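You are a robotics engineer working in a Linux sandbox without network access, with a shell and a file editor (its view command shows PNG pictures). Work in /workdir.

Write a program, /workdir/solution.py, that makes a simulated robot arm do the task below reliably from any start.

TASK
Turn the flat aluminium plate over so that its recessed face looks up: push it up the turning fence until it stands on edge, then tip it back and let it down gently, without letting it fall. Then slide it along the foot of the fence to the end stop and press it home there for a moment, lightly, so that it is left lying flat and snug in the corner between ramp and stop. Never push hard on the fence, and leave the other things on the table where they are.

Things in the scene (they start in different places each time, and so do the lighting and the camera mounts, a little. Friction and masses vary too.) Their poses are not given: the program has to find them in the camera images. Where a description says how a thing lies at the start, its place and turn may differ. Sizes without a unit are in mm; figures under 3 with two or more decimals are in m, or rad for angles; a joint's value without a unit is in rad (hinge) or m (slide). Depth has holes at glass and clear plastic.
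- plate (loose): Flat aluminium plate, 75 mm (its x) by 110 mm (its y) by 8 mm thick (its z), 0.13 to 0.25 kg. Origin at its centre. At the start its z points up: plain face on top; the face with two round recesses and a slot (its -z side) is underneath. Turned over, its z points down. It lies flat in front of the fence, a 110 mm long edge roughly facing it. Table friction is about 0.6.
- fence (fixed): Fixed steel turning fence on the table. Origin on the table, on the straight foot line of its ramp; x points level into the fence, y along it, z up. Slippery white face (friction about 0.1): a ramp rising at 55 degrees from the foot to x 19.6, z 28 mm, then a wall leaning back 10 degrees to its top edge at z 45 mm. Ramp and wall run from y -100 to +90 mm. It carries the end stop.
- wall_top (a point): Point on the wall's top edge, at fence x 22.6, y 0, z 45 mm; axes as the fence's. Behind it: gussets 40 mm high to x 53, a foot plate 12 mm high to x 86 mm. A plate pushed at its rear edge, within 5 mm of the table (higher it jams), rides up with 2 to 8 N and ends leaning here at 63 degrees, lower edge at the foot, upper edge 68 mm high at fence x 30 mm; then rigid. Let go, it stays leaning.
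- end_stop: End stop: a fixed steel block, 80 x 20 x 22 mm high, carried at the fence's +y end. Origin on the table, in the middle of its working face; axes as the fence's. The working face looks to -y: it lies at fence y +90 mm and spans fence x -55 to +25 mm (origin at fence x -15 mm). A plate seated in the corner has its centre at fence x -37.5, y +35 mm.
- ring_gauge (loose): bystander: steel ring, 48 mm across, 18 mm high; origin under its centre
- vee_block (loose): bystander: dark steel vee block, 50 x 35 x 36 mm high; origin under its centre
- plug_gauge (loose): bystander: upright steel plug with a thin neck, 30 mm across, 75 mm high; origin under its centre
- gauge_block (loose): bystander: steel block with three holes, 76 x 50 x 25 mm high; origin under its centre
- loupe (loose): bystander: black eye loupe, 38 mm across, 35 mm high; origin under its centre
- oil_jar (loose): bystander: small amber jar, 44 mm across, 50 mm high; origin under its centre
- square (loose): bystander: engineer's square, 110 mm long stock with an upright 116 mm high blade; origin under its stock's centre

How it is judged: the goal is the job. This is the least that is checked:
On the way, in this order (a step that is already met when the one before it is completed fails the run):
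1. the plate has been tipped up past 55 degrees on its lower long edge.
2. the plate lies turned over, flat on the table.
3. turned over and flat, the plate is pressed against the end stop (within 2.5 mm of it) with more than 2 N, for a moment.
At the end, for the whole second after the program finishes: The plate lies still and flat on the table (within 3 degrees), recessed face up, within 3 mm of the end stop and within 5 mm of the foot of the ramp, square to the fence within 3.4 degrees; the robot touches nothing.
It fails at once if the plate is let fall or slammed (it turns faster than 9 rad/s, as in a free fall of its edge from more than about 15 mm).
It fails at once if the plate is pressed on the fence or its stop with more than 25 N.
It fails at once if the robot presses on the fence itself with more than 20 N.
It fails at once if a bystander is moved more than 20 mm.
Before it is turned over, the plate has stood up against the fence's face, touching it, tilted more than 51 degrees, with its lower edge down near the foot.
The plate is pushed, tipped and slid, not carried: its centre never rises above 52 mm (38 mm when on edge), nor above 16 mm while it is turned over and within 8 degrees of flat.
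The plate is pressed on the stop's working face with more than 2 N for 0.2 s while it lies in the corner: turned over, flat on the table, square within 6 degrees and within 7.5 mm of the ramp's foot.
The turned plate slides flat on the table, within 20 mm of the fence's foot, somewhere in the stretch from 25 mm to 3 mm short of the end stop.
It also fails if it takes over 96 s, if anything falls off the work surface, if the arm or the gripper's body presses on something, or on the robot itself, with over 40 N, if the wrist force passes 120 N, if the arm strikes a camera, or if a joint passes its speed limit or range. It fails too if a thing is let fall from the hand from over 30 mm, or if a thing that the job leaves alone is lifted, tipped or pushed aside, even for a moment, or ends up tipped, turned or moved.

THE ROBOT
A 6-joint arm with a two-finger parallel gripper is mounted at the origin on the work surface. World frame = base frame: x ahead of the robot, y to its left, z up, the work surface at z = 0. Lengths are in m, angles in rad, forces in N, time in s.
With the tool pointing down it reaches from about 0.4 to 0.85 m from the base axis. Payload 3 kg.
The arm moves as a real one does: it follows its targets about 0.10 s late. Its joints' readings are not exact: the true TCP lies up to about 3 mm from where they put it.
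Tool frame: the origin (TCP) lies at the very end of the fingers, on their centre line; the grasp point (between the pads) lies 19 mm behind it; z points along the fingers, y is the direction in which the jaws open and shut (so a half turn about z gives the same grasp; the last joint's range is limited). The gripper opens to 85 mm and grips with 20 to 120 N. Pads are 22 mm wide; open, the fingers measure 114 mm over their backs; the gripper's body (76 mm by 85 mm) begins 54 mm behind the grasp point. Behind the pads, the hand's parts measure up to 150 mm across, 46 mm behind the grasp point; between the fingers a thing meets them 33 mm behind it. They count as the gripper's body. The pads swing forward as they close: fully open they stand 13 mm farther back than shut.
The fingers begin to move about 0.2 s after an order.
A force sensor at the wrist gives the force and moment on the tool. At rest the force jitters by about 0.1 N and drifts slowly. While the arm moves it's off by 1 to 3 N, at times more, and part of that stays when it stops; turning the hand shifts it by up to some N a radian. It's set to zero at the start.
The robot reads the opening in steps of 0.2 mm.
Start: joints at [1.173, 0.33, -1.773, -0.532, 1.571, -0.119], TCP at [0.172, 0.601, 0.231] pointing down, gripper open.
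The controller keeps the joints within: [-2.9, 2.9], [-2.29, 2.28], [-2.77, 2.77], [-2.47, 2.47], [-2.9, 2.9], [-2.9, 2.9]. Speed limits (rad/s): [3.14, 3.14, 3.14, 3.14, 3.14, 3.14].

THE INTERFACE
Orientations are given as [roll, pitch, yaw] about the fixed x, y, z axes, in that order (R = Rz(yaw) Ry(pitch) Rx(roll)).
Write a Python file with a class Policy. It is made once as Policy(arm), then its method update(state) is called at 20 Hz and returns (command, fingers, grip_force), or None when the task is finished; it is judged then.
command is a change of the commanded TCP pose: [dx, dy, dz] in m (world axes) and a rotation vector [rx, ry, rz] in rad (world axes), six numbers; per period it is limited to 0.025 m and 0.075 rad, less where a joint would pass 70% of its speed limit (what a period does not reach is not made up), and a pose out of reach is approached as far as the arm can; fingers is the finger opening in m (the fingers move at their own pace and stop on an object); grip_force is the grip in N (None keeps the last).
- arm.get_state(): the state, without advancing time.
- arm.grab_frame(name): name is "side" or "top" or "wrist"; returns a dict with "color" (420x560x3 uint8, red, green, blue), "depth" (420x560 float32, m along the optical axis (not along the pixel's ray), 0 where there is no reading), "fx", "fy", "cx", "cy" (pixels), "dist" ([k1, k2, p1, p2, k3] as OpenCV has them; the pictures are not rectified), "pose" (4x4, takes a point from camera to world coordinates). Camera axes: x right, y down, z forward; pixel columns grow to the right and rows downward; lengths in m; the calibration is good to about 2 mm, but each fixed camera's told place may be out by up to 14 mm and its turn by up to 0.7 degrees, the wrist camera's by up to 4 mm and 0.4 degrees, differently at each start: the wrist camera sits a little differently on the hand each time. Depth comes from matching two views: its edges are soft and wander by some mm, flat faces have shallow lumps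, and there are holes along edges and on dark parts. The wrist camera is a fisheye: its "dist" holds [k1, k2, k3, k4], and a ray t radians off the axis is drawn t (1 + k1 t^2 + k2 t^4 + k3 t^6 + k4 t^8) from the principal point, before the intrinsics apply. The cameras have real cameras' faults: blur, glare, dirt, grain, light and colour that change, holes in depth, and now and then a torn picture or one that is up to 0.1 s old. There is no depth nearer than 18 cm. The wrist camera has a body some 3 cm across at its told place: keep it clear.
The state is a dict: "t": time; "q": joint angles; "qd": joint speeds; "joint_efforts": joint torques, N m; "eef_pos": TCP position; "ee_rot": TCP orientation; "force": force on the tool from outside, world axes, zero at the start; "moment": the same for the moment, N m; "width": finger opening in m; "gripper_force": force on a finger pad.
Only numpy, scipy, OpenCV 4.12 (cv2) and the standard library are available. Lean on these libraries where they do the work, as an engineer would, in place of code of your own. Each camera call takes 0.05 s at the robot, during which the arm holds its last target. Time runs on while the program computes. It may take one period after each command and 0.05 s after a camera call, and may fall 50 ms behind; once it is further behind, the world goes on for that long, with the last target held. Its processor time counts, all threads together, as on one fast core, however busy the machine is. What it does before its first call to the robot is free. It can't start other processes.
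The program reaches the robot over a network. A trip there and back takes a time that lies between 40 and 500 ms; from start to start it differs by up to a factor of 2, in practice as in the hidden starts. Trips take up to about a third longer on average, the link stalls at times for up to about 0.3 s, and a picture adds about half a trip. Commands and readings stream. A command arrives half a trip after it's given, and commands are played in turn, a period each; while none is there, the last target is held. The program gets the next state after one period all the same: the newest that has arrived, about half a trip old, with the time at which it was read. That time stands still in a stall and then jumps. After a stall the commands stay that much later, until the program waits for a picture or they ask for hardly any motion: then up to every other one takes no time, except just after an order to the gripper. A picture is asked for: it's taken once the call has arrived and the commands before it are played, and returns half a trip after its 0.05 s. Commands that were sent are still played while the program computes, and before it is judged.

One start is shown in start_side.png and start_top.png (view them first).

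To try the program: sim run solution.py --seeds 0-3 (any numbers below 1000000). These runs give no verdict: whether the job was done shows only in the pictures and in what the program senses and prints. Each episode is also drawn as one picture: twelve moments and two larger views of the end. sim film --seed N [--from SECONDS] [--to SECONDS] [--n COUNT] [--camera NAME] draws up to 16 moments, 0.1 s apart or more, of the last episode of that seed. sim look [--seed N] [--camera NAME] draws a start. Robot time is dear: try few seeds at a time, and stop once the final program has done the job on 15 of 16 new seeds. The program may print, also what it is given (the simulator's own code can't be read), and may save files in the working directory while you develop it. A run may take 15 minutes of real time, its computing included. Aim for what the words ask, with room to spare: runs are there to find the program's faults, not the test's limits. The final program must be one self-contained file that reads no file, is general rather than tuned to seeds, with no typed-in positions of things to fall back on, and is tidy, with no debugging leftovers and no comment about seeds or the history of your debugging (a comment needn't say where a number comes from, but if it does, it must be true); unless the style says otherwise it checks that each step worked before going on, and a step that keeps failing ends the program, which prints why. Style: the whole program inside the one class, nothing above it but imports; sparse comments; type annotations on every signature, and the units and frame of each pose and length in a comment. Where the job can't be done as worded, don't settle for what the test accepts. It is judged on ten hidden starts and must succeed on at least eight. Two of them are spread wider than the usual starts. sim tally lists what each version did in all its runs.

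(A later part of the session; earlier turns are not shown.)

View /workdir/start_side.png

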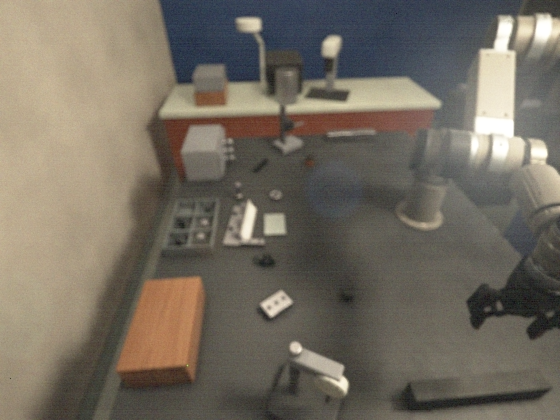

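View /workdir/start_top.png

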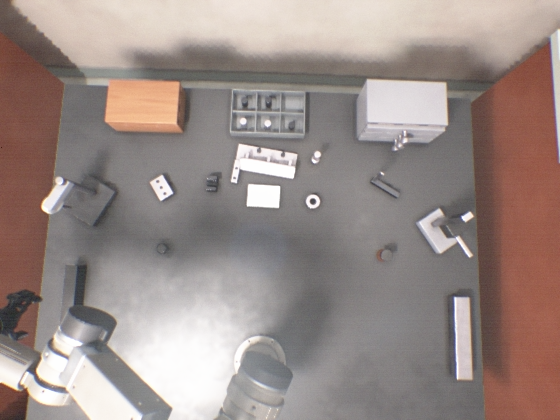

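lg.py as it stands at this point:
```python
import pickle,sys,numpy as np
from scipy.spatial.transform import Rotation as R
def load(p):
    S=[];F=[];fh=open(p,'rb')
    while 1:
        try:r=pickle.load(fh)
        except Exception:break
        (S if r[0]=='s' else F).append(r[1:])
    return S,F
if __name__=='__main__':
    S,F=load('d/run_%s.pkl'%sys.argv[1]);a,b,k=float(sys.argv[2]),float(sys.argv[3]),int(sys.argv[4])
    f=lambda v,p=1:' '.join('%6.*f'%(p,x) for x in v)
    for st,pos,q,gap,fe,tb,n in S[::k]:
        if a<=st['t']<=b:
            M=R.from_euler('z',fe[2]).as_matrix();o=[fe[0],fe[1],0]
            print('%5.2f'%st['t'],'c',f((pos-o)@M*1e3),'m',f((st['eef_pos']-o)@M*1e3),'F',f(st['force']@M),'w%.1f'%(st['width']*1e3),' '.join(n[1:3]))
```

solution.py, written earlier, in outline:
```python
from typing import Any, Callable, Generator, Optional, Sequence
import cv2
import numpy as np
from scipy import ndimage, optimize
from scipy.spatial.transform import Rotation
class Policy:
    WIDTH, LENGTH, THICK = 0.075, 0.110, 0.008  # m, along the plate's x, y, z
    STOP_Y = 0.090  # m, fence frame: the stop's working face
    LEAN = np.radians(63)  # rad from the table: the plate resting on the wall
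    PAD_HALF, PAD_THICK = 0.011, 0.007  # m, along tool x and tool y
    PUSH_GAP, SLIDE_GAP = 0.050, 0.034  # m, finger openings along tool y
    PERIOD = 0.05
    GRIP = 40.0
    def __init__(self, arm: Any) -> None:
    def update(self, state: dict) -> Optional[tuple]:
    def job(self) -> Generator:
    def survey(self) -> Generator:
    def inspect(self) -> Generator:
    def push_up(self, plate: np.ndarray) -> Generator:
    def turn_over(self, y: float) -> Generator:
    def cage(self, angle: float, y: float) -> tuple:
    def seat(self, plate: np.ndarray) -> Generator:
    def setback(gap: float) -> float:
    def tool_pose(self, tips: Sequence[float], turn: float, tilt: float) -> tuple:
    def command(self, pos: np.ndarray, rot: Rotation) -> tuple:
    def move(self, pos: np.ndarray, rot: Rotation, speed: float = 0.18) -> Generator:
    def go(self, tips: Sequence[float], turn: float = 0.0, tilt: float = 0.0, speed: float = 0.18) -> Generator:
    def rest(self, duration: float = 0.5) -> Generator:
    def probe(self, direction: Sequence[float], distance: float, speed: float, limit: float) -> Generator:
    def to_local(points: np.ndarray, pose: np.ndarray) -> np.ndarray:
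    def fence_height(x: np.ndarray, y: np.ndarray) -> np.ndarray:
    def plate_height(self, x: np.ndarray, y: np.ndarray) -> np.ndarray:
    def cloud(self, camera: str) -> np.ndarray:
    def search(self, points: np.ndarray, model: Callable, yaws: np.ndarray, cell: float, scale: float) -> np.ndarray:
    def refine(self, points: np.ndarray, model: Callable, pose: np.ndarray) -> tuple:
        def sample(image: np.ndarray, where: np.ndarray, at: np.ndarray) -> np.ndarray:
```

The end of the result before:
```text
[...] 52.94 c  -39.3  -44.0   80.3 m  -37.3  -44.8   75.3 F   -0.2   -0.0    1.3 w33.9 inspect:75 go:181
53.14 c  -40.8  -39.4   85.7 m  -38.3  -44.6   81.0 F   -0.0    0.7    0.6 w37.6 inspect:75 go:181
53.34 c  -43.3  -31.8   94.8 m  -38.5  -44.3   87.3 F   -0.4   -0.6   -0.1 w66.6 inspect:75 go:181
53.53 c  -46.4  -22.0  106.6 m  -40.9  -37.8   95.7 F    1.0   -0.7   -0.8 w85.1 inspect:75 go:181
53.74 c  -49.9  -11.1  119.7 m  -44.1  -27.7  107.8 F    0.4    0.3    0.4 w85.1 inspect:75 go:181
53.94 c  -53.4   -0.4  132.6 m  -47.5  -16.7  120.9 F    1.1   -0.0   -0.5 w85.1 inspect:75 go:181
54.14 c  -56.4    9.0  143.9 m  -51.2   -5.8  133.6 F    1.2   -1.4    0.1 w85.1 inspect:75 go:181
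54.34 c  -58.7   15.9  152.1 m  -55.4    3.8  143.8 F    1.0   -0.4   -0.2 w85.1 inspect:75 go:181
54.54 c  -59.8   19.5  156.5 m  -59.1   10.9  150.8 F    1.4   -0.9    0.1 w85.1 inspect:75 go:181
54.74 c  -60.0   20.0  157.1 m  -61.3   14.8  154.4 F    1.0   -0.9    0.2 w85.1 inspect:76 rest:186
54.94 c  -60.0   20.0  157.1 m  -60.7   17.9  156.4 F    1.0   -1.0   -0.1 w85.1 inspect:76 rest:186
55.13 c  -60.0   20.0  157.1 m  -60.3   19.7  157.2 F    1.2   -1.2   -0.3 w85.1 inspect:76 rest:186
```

```bash
cd /workdir; sim film --seed 0 --from 23 --to 35.5 --n 16 --camera wrist; sim film --seed 0 --from 10.5 --to 18.5 --n 16 --camera wrist; cat > fv.py <<'E'
import sys,cv2,numpy as np
from lg import load
rows=[]
for r in sys.argv[1:]:
    S,F=load('d/run_%s.pkl'%r)
    F=[f for n,f in F if n=='wrist'][:4]
    def dv(d):
        m=d>0; lo,hi=np.percentile(d[m],[1,98]); x=cv2.applyColorMap((np.clip((d-lo)/(hi-lo),0,1)*255).astype('u1'),cv2.COLORMAP_TURBO); x[~m]=0; return x
    F+=[F[-1]]*(4-len(F))
    rows+=[np.hstack([f['color'][...,::-1] for f in F]),np.hstack([dv(f['depth']) for f in F])]
cv2.imwrite('d/v.png',cv2.resize(np.vstack(rows),None,fx=.8,fy=.8,interpolation=cv2.INTER_AREA))
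E
python3 fv.py 349019; ls -t pics | head -3
```

View /workdir/d/v.png

```text
picture: /workdir/pics/part_0_0.png
picture: /workdir/pics/part_1_0.png
part_1_0.png
part_0_0.png
film_3_0.png
```

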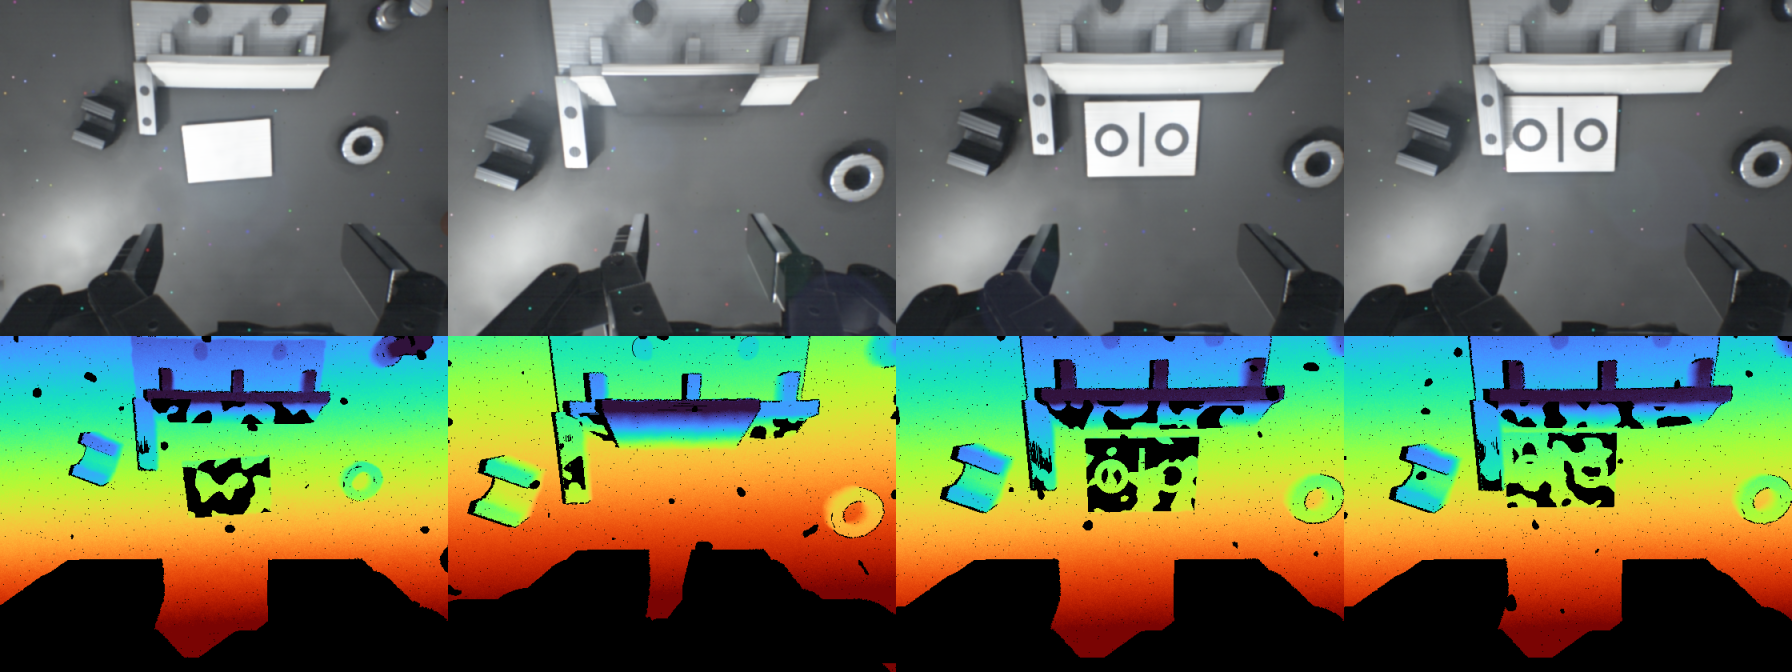

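View /workdir/pics/part_0_0.png

View /workdir/pics/part_1_0.png

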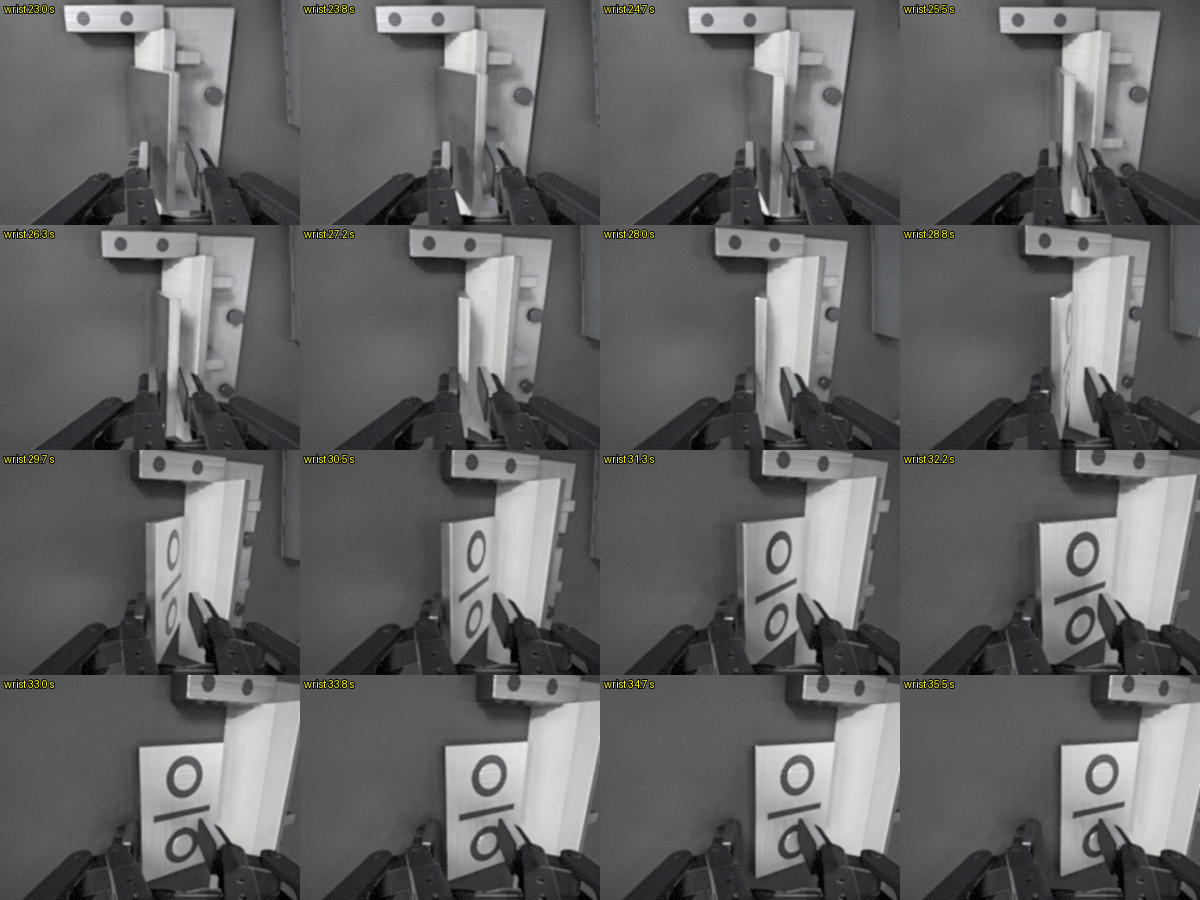

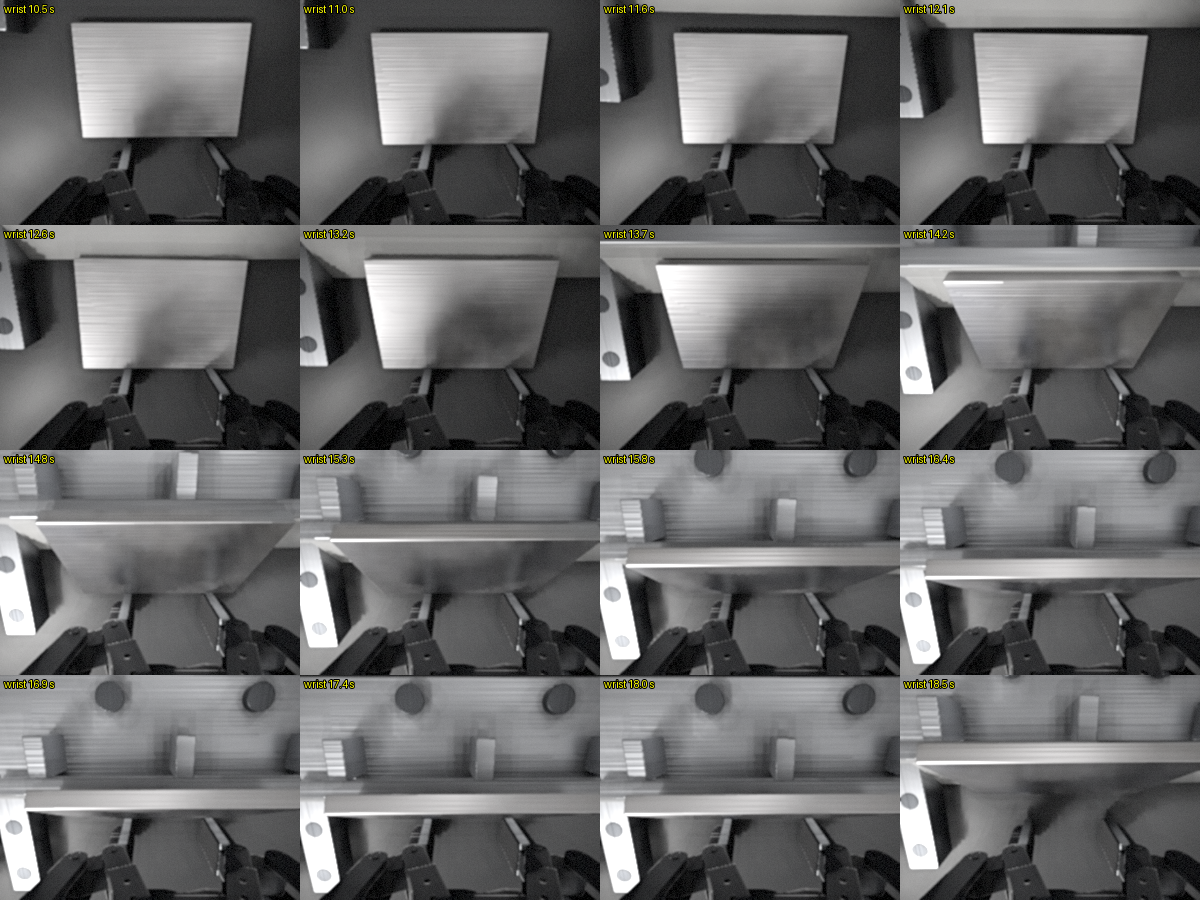

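```bash
cd /workdir; python3 - <<'E'
from lg import *
np.set_printoptions(precision=4,suppress=True,linewidth=200)
S,F=load('d/run_349019.pkl')
for st,pos,q,gap,fe,tb,n in S[::2]:
    if 10<st['t']<14.2 or 25<st['t']<26.5: print('%.2f'%st['t'],st['q'][1:4],st['qd'][1:4],st['joint_efforts'][1:4].round(1),(st['eef_pos']*1e3).round(1),st['force'].round(1), np.degrees((R.from_euler('xyz',st['ee_rot'])*R.from_quat(q).inv()).as_rotvec()).round(2))
import solution,time
fr=pickle.load(open('d/probe_144855.pkl','rb'))
class A:
    def get_state(s): return S[0][0]
    def grab_frame(s,n): return s.f
a=A();P=solution.Policy(a)
for f in [fr['w1'],fr['w2']]+[f for n,f in F[1:]]:
    a.f=f;t=time.process_time();c=P.cloud('wrist');t1=time.process_time();print(P.refine(c,P.fence_height,np.array([.626,-.095,-.21])),t1-t,time.process_time()-t1)
a.f=F[3][1];c=P.to_local(P.cloud('wrist'),[0.6149, -0.0949, -0.2276])
m=(c[:,1]>.02)&(c[:,1]<.05)
for x in np.arange(-.004,.095,.002):
    k=m&(abs(c[:,0]-x)<.001)
    if k.any():print('%.0f %.1f %.1f'%(x*1e3,np.median(c[k,2])*1e3,1e3*P.fence_height(np.array([x]),np.array([.03]))[0]),end=' | ')
E
```

```text
10.04 [ 0.7582 -2.3955 -1.5853] [-0.0178  0.012   0.0061] [-65.   15.9   0.5] [478.7 -66.7  -2.9] [-3.  -0.   5.8] [-0.04 -0.13  0.02]
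10.14 [ 0.7562 -2.3955 -1.5836] [-0.0277  0.      0.0615] [-66.   15.9   2.5] [478.9 -66.8  -2.3] [ 1.1 -0.8  0.2] [-0.05 -0.15  0.01]
10.25 [ 0.7531 -2.3944 -1.5764] [-0.0259  0.0485  0.0754] [-66.1  21.9   2.3] [478.7 -66.8  -2.3] [ 0.4 -1.1  0.1] [0.   0.02 0.01]
10.35 [ 0.7508 -2.3873 -1.5677] [-0.0196  0.0866  0.0989] [-65.6  21.4   2.5] [481.1 -67.5  -1.5] [ 0.8 -1.6 -0.1] [-0.01 -0.02  0.02]
10.44 [ 0.7495 -2.3785 -1.5581] [-0.0116  0.0976  0.1062] [-65.7  21.4   2.3] [483.9 -68.3  -1.1] [ 0.8 -0.6  0. ] [-0.01 -0.05  0.02]
10.55 [ 0.7488 -2.3682 -1.5473] [-0.0049  0.0849  0.0872] [-65.9  21.2   2.1] [487.1 -69.3  -0.7] [ 1.1 -1.1  0.1] [-0.02 -0.07  0.01]
10.65 [ 0.7484 -2.3613 -1.5403] [-0.0002  0.046   0.0494] [-66.1  20.9   1.9] [489.2 -69.9  -0.6] [ 1.3 -1.4  0.3] [-0.02 -0.07 -0.03]
10.75 [ 0.7483 -2.3585 -1.5373] [-0.0016  0.0134  0.0163] [-66.2  21.4   2.1] [490.1 -70.2  -0.5] [ 0.8 -1.2  0.2] [-0.02 -0.08  0.16]
10.84 [ 0.7482 -2.3564 -1.5351] [0.0005 0.0347 0.0348] [-66.1  22.1   2.3] [490.7 -70.4  -0.5] [ 0.8 -1.2  0. ] [-0.02 -0.07  0.43]
10.95 [ 0.7483 -2.3507 -1.5292] [0.0019 0.0714 0.0709] [-63.8  23.1   2.1] [492.5 -70.3  -0.5] [-0.1 -1.4 -0.4] [-0.02 -0.06  0.7 ]
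11.05 [ 0.7482 -2.3419 -1.5209] [-0.0002  0.103   0.0949] [-59.2  23.3   2.1] [495.4 -70.   -0.2] [ 0.5 -1.  -0.8] [-0.03 -0.08  0.97]
11.15 [ 0.7482 -2.3304 -1.5102] [0.0014 0.128  0.116 ] [-51.2  23.5   2.2] [499.2 -69.9   0.2] [-0.4 -1.1 -1.1] [-0.04 -0.13  1.16]
11.25 [ 0.7483 -2.3168 -1.4978] [0.0009 0.1419 0.1305] [-39.2  23.8   2.1] [503.7 -70.1   0.8] [-0.1 -1.  -0.7] [-0.06 -0.2   1.26]
11.35 [ 0.7482 -2.3022 -1.4846] [-0.0012  0.1491  0.1339] [-22.6  24.    2.1] [508.5 -70.5   1.5] [-0.4 -1.  -0.7] [-0.08 -0.27  1.26]
11.45 [ 0.7483 -2.2873 -1.4714] [0.0125 0.1461 0.1269] [-6.  24.2  2.2] [513.5 -71.    2.3] [-0.4 -1.3  0.1] [-0.11 -0.36  1.17]
11.54 [ 0.7508 -2.2744 -1.4602] [0.0278 0.1323 0.1127] [-7.2 25.   2.8] [517.2 -71.3   1.9] [-6.  -0.3  8.5] [-0.1  -0.32  1.06]
11.64 [ 0.753  -2.2615 -1.4493] [0.0173 0.1168 0.1015] [-7.8 24.2  2.9] [521.  -71.7   1.7] [-4.3 -0.8  8.2] [-0.09 -0.3   0.8 ]
11.75 [ 0.7547 -2.2503 -1.4396] [0.0114 0.0892 0.0781] [-7.9 24.2  2.8] [524.4 -72.    1.6] [-4.  -1.2  7.7] [-0.09 -0.3   0.47]
11.85 [ 0.7558 -2.243  -1.4334] [0.008  0.0558 0.0463] [-8.1 24.1  2.7] [526.5 -72.3   1.6] [-4.2 -0.9  7.6] [-0.09 -0.3   0.18]
11.95 [ 0.7563 -2.2393 -1.4302] [0.0011 0.0185 0.0185] [-8.3 24.   2.6] [527.6 -72.4   1.6] [-3.6 -0.7  7.2] [-0.09 -0.3   0.02]
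12.05 [ 0.7564 -2.2385 -1.4295] [0.0033 0.0035 0.0021] [-8.2 24.3  2.7] [527.9 -72.4   1.6] [-4.1 -0.7  7.3] [-0.09 -0.3  -0.02]
12.15 [ 0.7565 -2.2384 -1.4295] [ 0.0005 -0.0001 -0.0006] [-8.2 24.4  2.7] [527.9 -72.4   1.6] [-4.  -0.6  7.4] [-0.09 -0.3  -0.03]
12.25 [ 0.7565 -2.2384 -1.4295] [-0.0005  0.0004 -0.0005] [-8.2 24.4  2.7] [527.9 -72.4   1.6] [-4.  -0.6  7.4] [-0.09 -0.29 -0.03]
12.35 [ 0.7565 -2.2384 -1.4294] [-0.0006 -0.0005 -0.0005] [-7.7 25.8  3.1] [527.9 -72.4   1.6] [-4.  -0.7  7.4] [-0.09 -0.29 -0.03]
12.44 [ 0.7565 -2.2354 -1.4265] [0.0098 0.0605 0.0501] [-6.3 25.1  2.4] [528.8 -72.6   1.8] [-2.6 -0.2  4.5] [-0.09 -0.3  -0.03]
12.55 [ 0.758  -2.2285 -1.421 ] [0.011  0.0647 0.0537] [-8.4 25.   2.8] [530.8 -73.2   1.6] [-4.1  0.1  7.6] [-0.09 -0.29 -0.05]
12.64 [ 0.759  -2.2225 -1.4158] [0.0115 0.0599 0.0622] [-8.3 26.4  2.5] [532.5 -73.7   1.5] [-8.4  0.4  9.8] [-0.08 -0.28 -0.05]
12.75 [ 0.7602 -2.2158 -1.4097] [0.0102 0.0695 0.0561] [-8.1 27.2  2.5] [534.3 -74.2   1.4] [-9.8  0.8 11.2] [-0.07 -0.24 -0.05]
12.85 [ 0.7613 -2.2091 -1.4042] [0.0121 0.067  0.0531] [-8.7 26.9  2.4] [536.3 -74.8   1.4] [-8.1  0.7  9.4] [-0.07 -0.25 -0.05]
12.95 [ 0.7625 -2.2023 -1.3986] [0.0097 0.0652 0.0568] [-9.1 26.8  2.4] [538.2 -75.3   1.4] [-7.1  0.1  8.4] [-0.07 -0.25 -0.05]
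13.05 [ 0.7638 -2.1956 -1.3931] [0.0124 0.0681 0.0554] [-9.5 26.7  2.3] [540.2 -75.5   1.4] [-6.3 -0.9  7.3] [-0.07 -0.25 -0.01]
13.15 [ 0.7651 -2.1889 -1.3876] [0.0106 0.0673 0.0557] [-9.9 26.7  2.3] [542.2 -75.8   1.4] [-5.3 -0.4  6.3] [-0.07 -0.25  0.02]
13.25 [ 0.7664 -2.1821 -1.3821] [0.0122 0.0673 0.0575] [-10.3  26.7   2.2] [544.2 -76.1   1.4] [-5.  -0.3  5.4] [-0.07 -0.24  0.03]
13.35 [ 0.7677 -2.1754 -1.3766] [0.013  0.0688 0.0552] [-10.7  26.7   2.1] [546.1 -76.5   1.4] [-4.3 -0.5  4.7] [-0.07 -0.24 -0.02]
13.45 [ 0.7691 -2.1687 -1.3712] [0.0174 0.0683 0.0555] [-10.4  26.7   2.1] [548.  -77.    1.3] [-4.3  0.   4.4] [-0.07 -0.23 -0.01]
13.55 [ 0.7709 -2.1619 -1.366 ] [0.0168 0.0684 0.0555] [-10.4  27.    2.4] [549.9 -77.4   1.1] [-5.7  0.3  6.4] [-0.06 -0.22 -0.  ]
13.65 [ 0.7725 -2.1552 -1.3607] [0.0136 0.0696 0.0543] [-10.6  26.9   2.3] [551.8 -77.8   1. ] [-5.  -0.3  5.4] [-0.06 -0.21  0.01]
13.75 [ 0.7739 -2.1484 -1.3552] [0.014  0.0675 0.0555] [-11.1  27.    2.2] [553.7 -78.3   1. ] [-4.2 -0.2  4.8] [-0.06 -0.2   0.02]
13.85 [ 0.7753 -2.1423 -1.3495] [0.0151 0.0616 0.0526] [-10.6  30.2   1.6] [555.2 -78.6   0.7] [-11.9   1.1   9.9] [-0.04 -0.15  0.03]
13.95 [ 0.7769 -2.1353 -1.3443] [0.0163 0.0716 0.054 ] [-12.1  28.3   1.7] [557.3 -79.1   0.8] [-6.3  0.3  4.1] [-0.05 -0.16  0.04]
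14.05 [ 0.7785 -2.1283 -1.3388] [0.015  0.0704 0.0558] [-13.   28.1   1.6] [559.3 -79.6   0.7] [-3.7  0.2  1.4] [-0.04 -0.16 -0.01]
14.15 [ 0.7802 -2.1215 -1.3336] [0.017  0.0697 0.0543] [-12.9  28.2   1.6] [561.3 -80.    0.7] [-4.1  0.4  2.1] [-0.04 -0.15 -0.01]
25.10 [ 0.6718 -1.9233 -1.0243] [-0.0203 -0.0519 -0.0287] [-74.5   0.3 -13.4] [618.5 -92.2  62.9] [-0.2  0.1 -0.2] [0.54 2.   0.07]
25.20 [ 0.6696 -1.9289 -1.0281] [-0.0171 -0.0694 -0.0762] [-73.5  -0.7 -14.5] [617.1 -91.8  62.9] [ 0.1  0.1 -0. ] [0.7  2.72 0.08]
25.30 [ 0.6691 -1.94   -1.0464] [-0.0011 -0.1429 -0.2688] [-68.   -0.6 -14.8] [615.9 -91.5  63.1] [-0.1  0.  -0.1] [0.75 3.03 0.07]
25.40 [ 0.6691 -1.9552 -1.0758] [ 0.0002 -0.1541 -0.3034] [-52.2  -0.6 -14.3] [614.9 -91.2  64.1] [0.  0.1 0. ] [0.7  2.98 0.08]
25.50 [ 0.6691 -1.9705 -1.1064] [ 0.0004 -0.1503 -0.3082] [-36.2  -0.8 -14.3] [614.1 -91.3  65.4] [0.1 0.1 0. ] [0.64 2.87 0.12]
25.60 [ 0.669  -1.9855 -1.1372] [ 0.0014 -0.146  -0.3104] [-17.1  -0.9 -14.3] [613.3 -91.5  67. ] [ 0.2 -0.3 -0.3] [0.6  2.72 0.08]
25.70 [ 0.6702 -1.9995 -1.1678] [ 0.0305 -0.1342 -0.3017] [-12.   -1.3 -14.1] [612.8 -91.3  68.3] [-0.3 -0.1  0.4] [0.59 2.58 0.06]
25.80 [ 0.6748 -2.0126 -1.1977] [ 0.053  -0.1272 -0.2976] [-12.3  -1.5 -14.2] [611.7 -91.1  67.9] [-0.4  0.1  0. ] [0.61 2.63 0.04]
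25.90 [ 0.6806 -2.0252 -1.2277] [ 0.0586 -0.1234 -0.2996] [-12.5  -1.7 -14.3] [610.5 -91.   67. ] [-0.2  0.3 -0.1] [0.64 2.71 0.08]
26.00 [ 0.6861 -2.0376 -1.2579] [ 0.0519 -0.123  -0.3011] [-12.8  -2.  -14.3] [609.5 -90.8  66.5] [-0.2  0.1  0.3] [0.65 2.76 0.06]
26.10 [ 0.6914 -2.0495 -1.2883] [ 0.056  -0.1175 -0.3055] [-12.4  -2.5 -14.3] [608.6 -90.6  66.4] [ 0.1 -0.   0.6] [0.66 2.76 0.05]
26.20 [ 0.6971 -2.0612 -1.3188] [ 0.06   -0.1163 -0.307 ] [-12.3  -2.7 -14.3] [607.8 -90.4  66.5] [-0.2 -0.2 -0.4] [0.66 2.76 0.03]
26.29 [ 0.7027 -2.0716 -1.3469] [ 0.0652 -0.112  -0.3107] [-12.1  -2.9 -14.3] [607.  -90.3  66.4] [-0.1  0.2 -0.4] [0.67 2.82 0.02]
26.40 [ 0.7099 -2.0836 -1.3802] [ 0.0677 -0.1073 -0.3084] [-11.9  -3.3 -14.3] [606.1 -90.   66.4] [-0.  -0.3 -0. ] [0.66 2.76 0.04]
26.49 [ 0.7163 -2.0937 -1.4089] [ 0.0734 -0.1145 -0.3182] [-11.8  -3.8 -14.4] [605.2 -89.9  66.3] [-0.   0.1  0.3] [0.67 2.82 0.07]
(array([ 0.6203, -0.0936, -0.2293]), np.float64(0.8702082117143413)) 0.031447491999999855 0.05046450899999999
(array([ 0.6197, -0.0935, -0.2242]), np.float64(0.8619637408005744)) 0.029963320999999876 0.05769305200000008
(array([ 0.6148, -0.0949, -0.2271]), np.float64(0.901197069858853)) 0.02474763000000002 0.063747424
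(array([ 0.6143, -0.0949, -0.2248]), np.float64(0.6750540290213028)) 0.024096428999999864 0.06169843399999997
(array([ 0.6148, -0.0951, -0.2268]), np.float64(0.8908589440504334)) 0.02441001899999984 0.05626715199999999
(array([ 0.6146, -0.0954, -0.226 ]), np.float64(0.8959461983934243)) 0.0298776719999998 0.05858195200000016
-4 -0.1 0.0 | -2 -0.1 0.0 | 0 0.9 0.0 | 2 3.1 2.9 | 4 6.1 5.7 | 6 9.7 8.6 | 8 12.3 11.4 | 10 14.7 14.3 | 12 16.9 17.1 | 14 20.1 20.0 | 16 23.1 22.9 | 18 26.2 25.7 | 20 30.6 30.3 | 22 42.6 41.6 | 24 44.7 44.9 | 26 44.4 44.6 | 28 44.3 44.4 | 30 43.7 44.2 | 32 41.6 44.0 | 34 14.2 12.0 | 36 12.1 12.0 | 38 12.1 12.0 | 40 12.0 12.0 | 42 12.1 12.0 | 44 12.2 12.0 | 46 12.2 12.0 | 48 12.0 12.0 | 50 11.6 12.0 | 52 11.8 12.0 | 54 12.1 12.0 | 56 11.9 12.0 | 58 12.0 12.0 | 60 11.9 12.0 | 62 11.8 12.0 | 64 12.2 12.0 | 66 12.7 12.0 | 68 13.7 12.0 | 70 14.2 12.0 | 72 17.9 12.0 | 74 11.9 12.0 |
```

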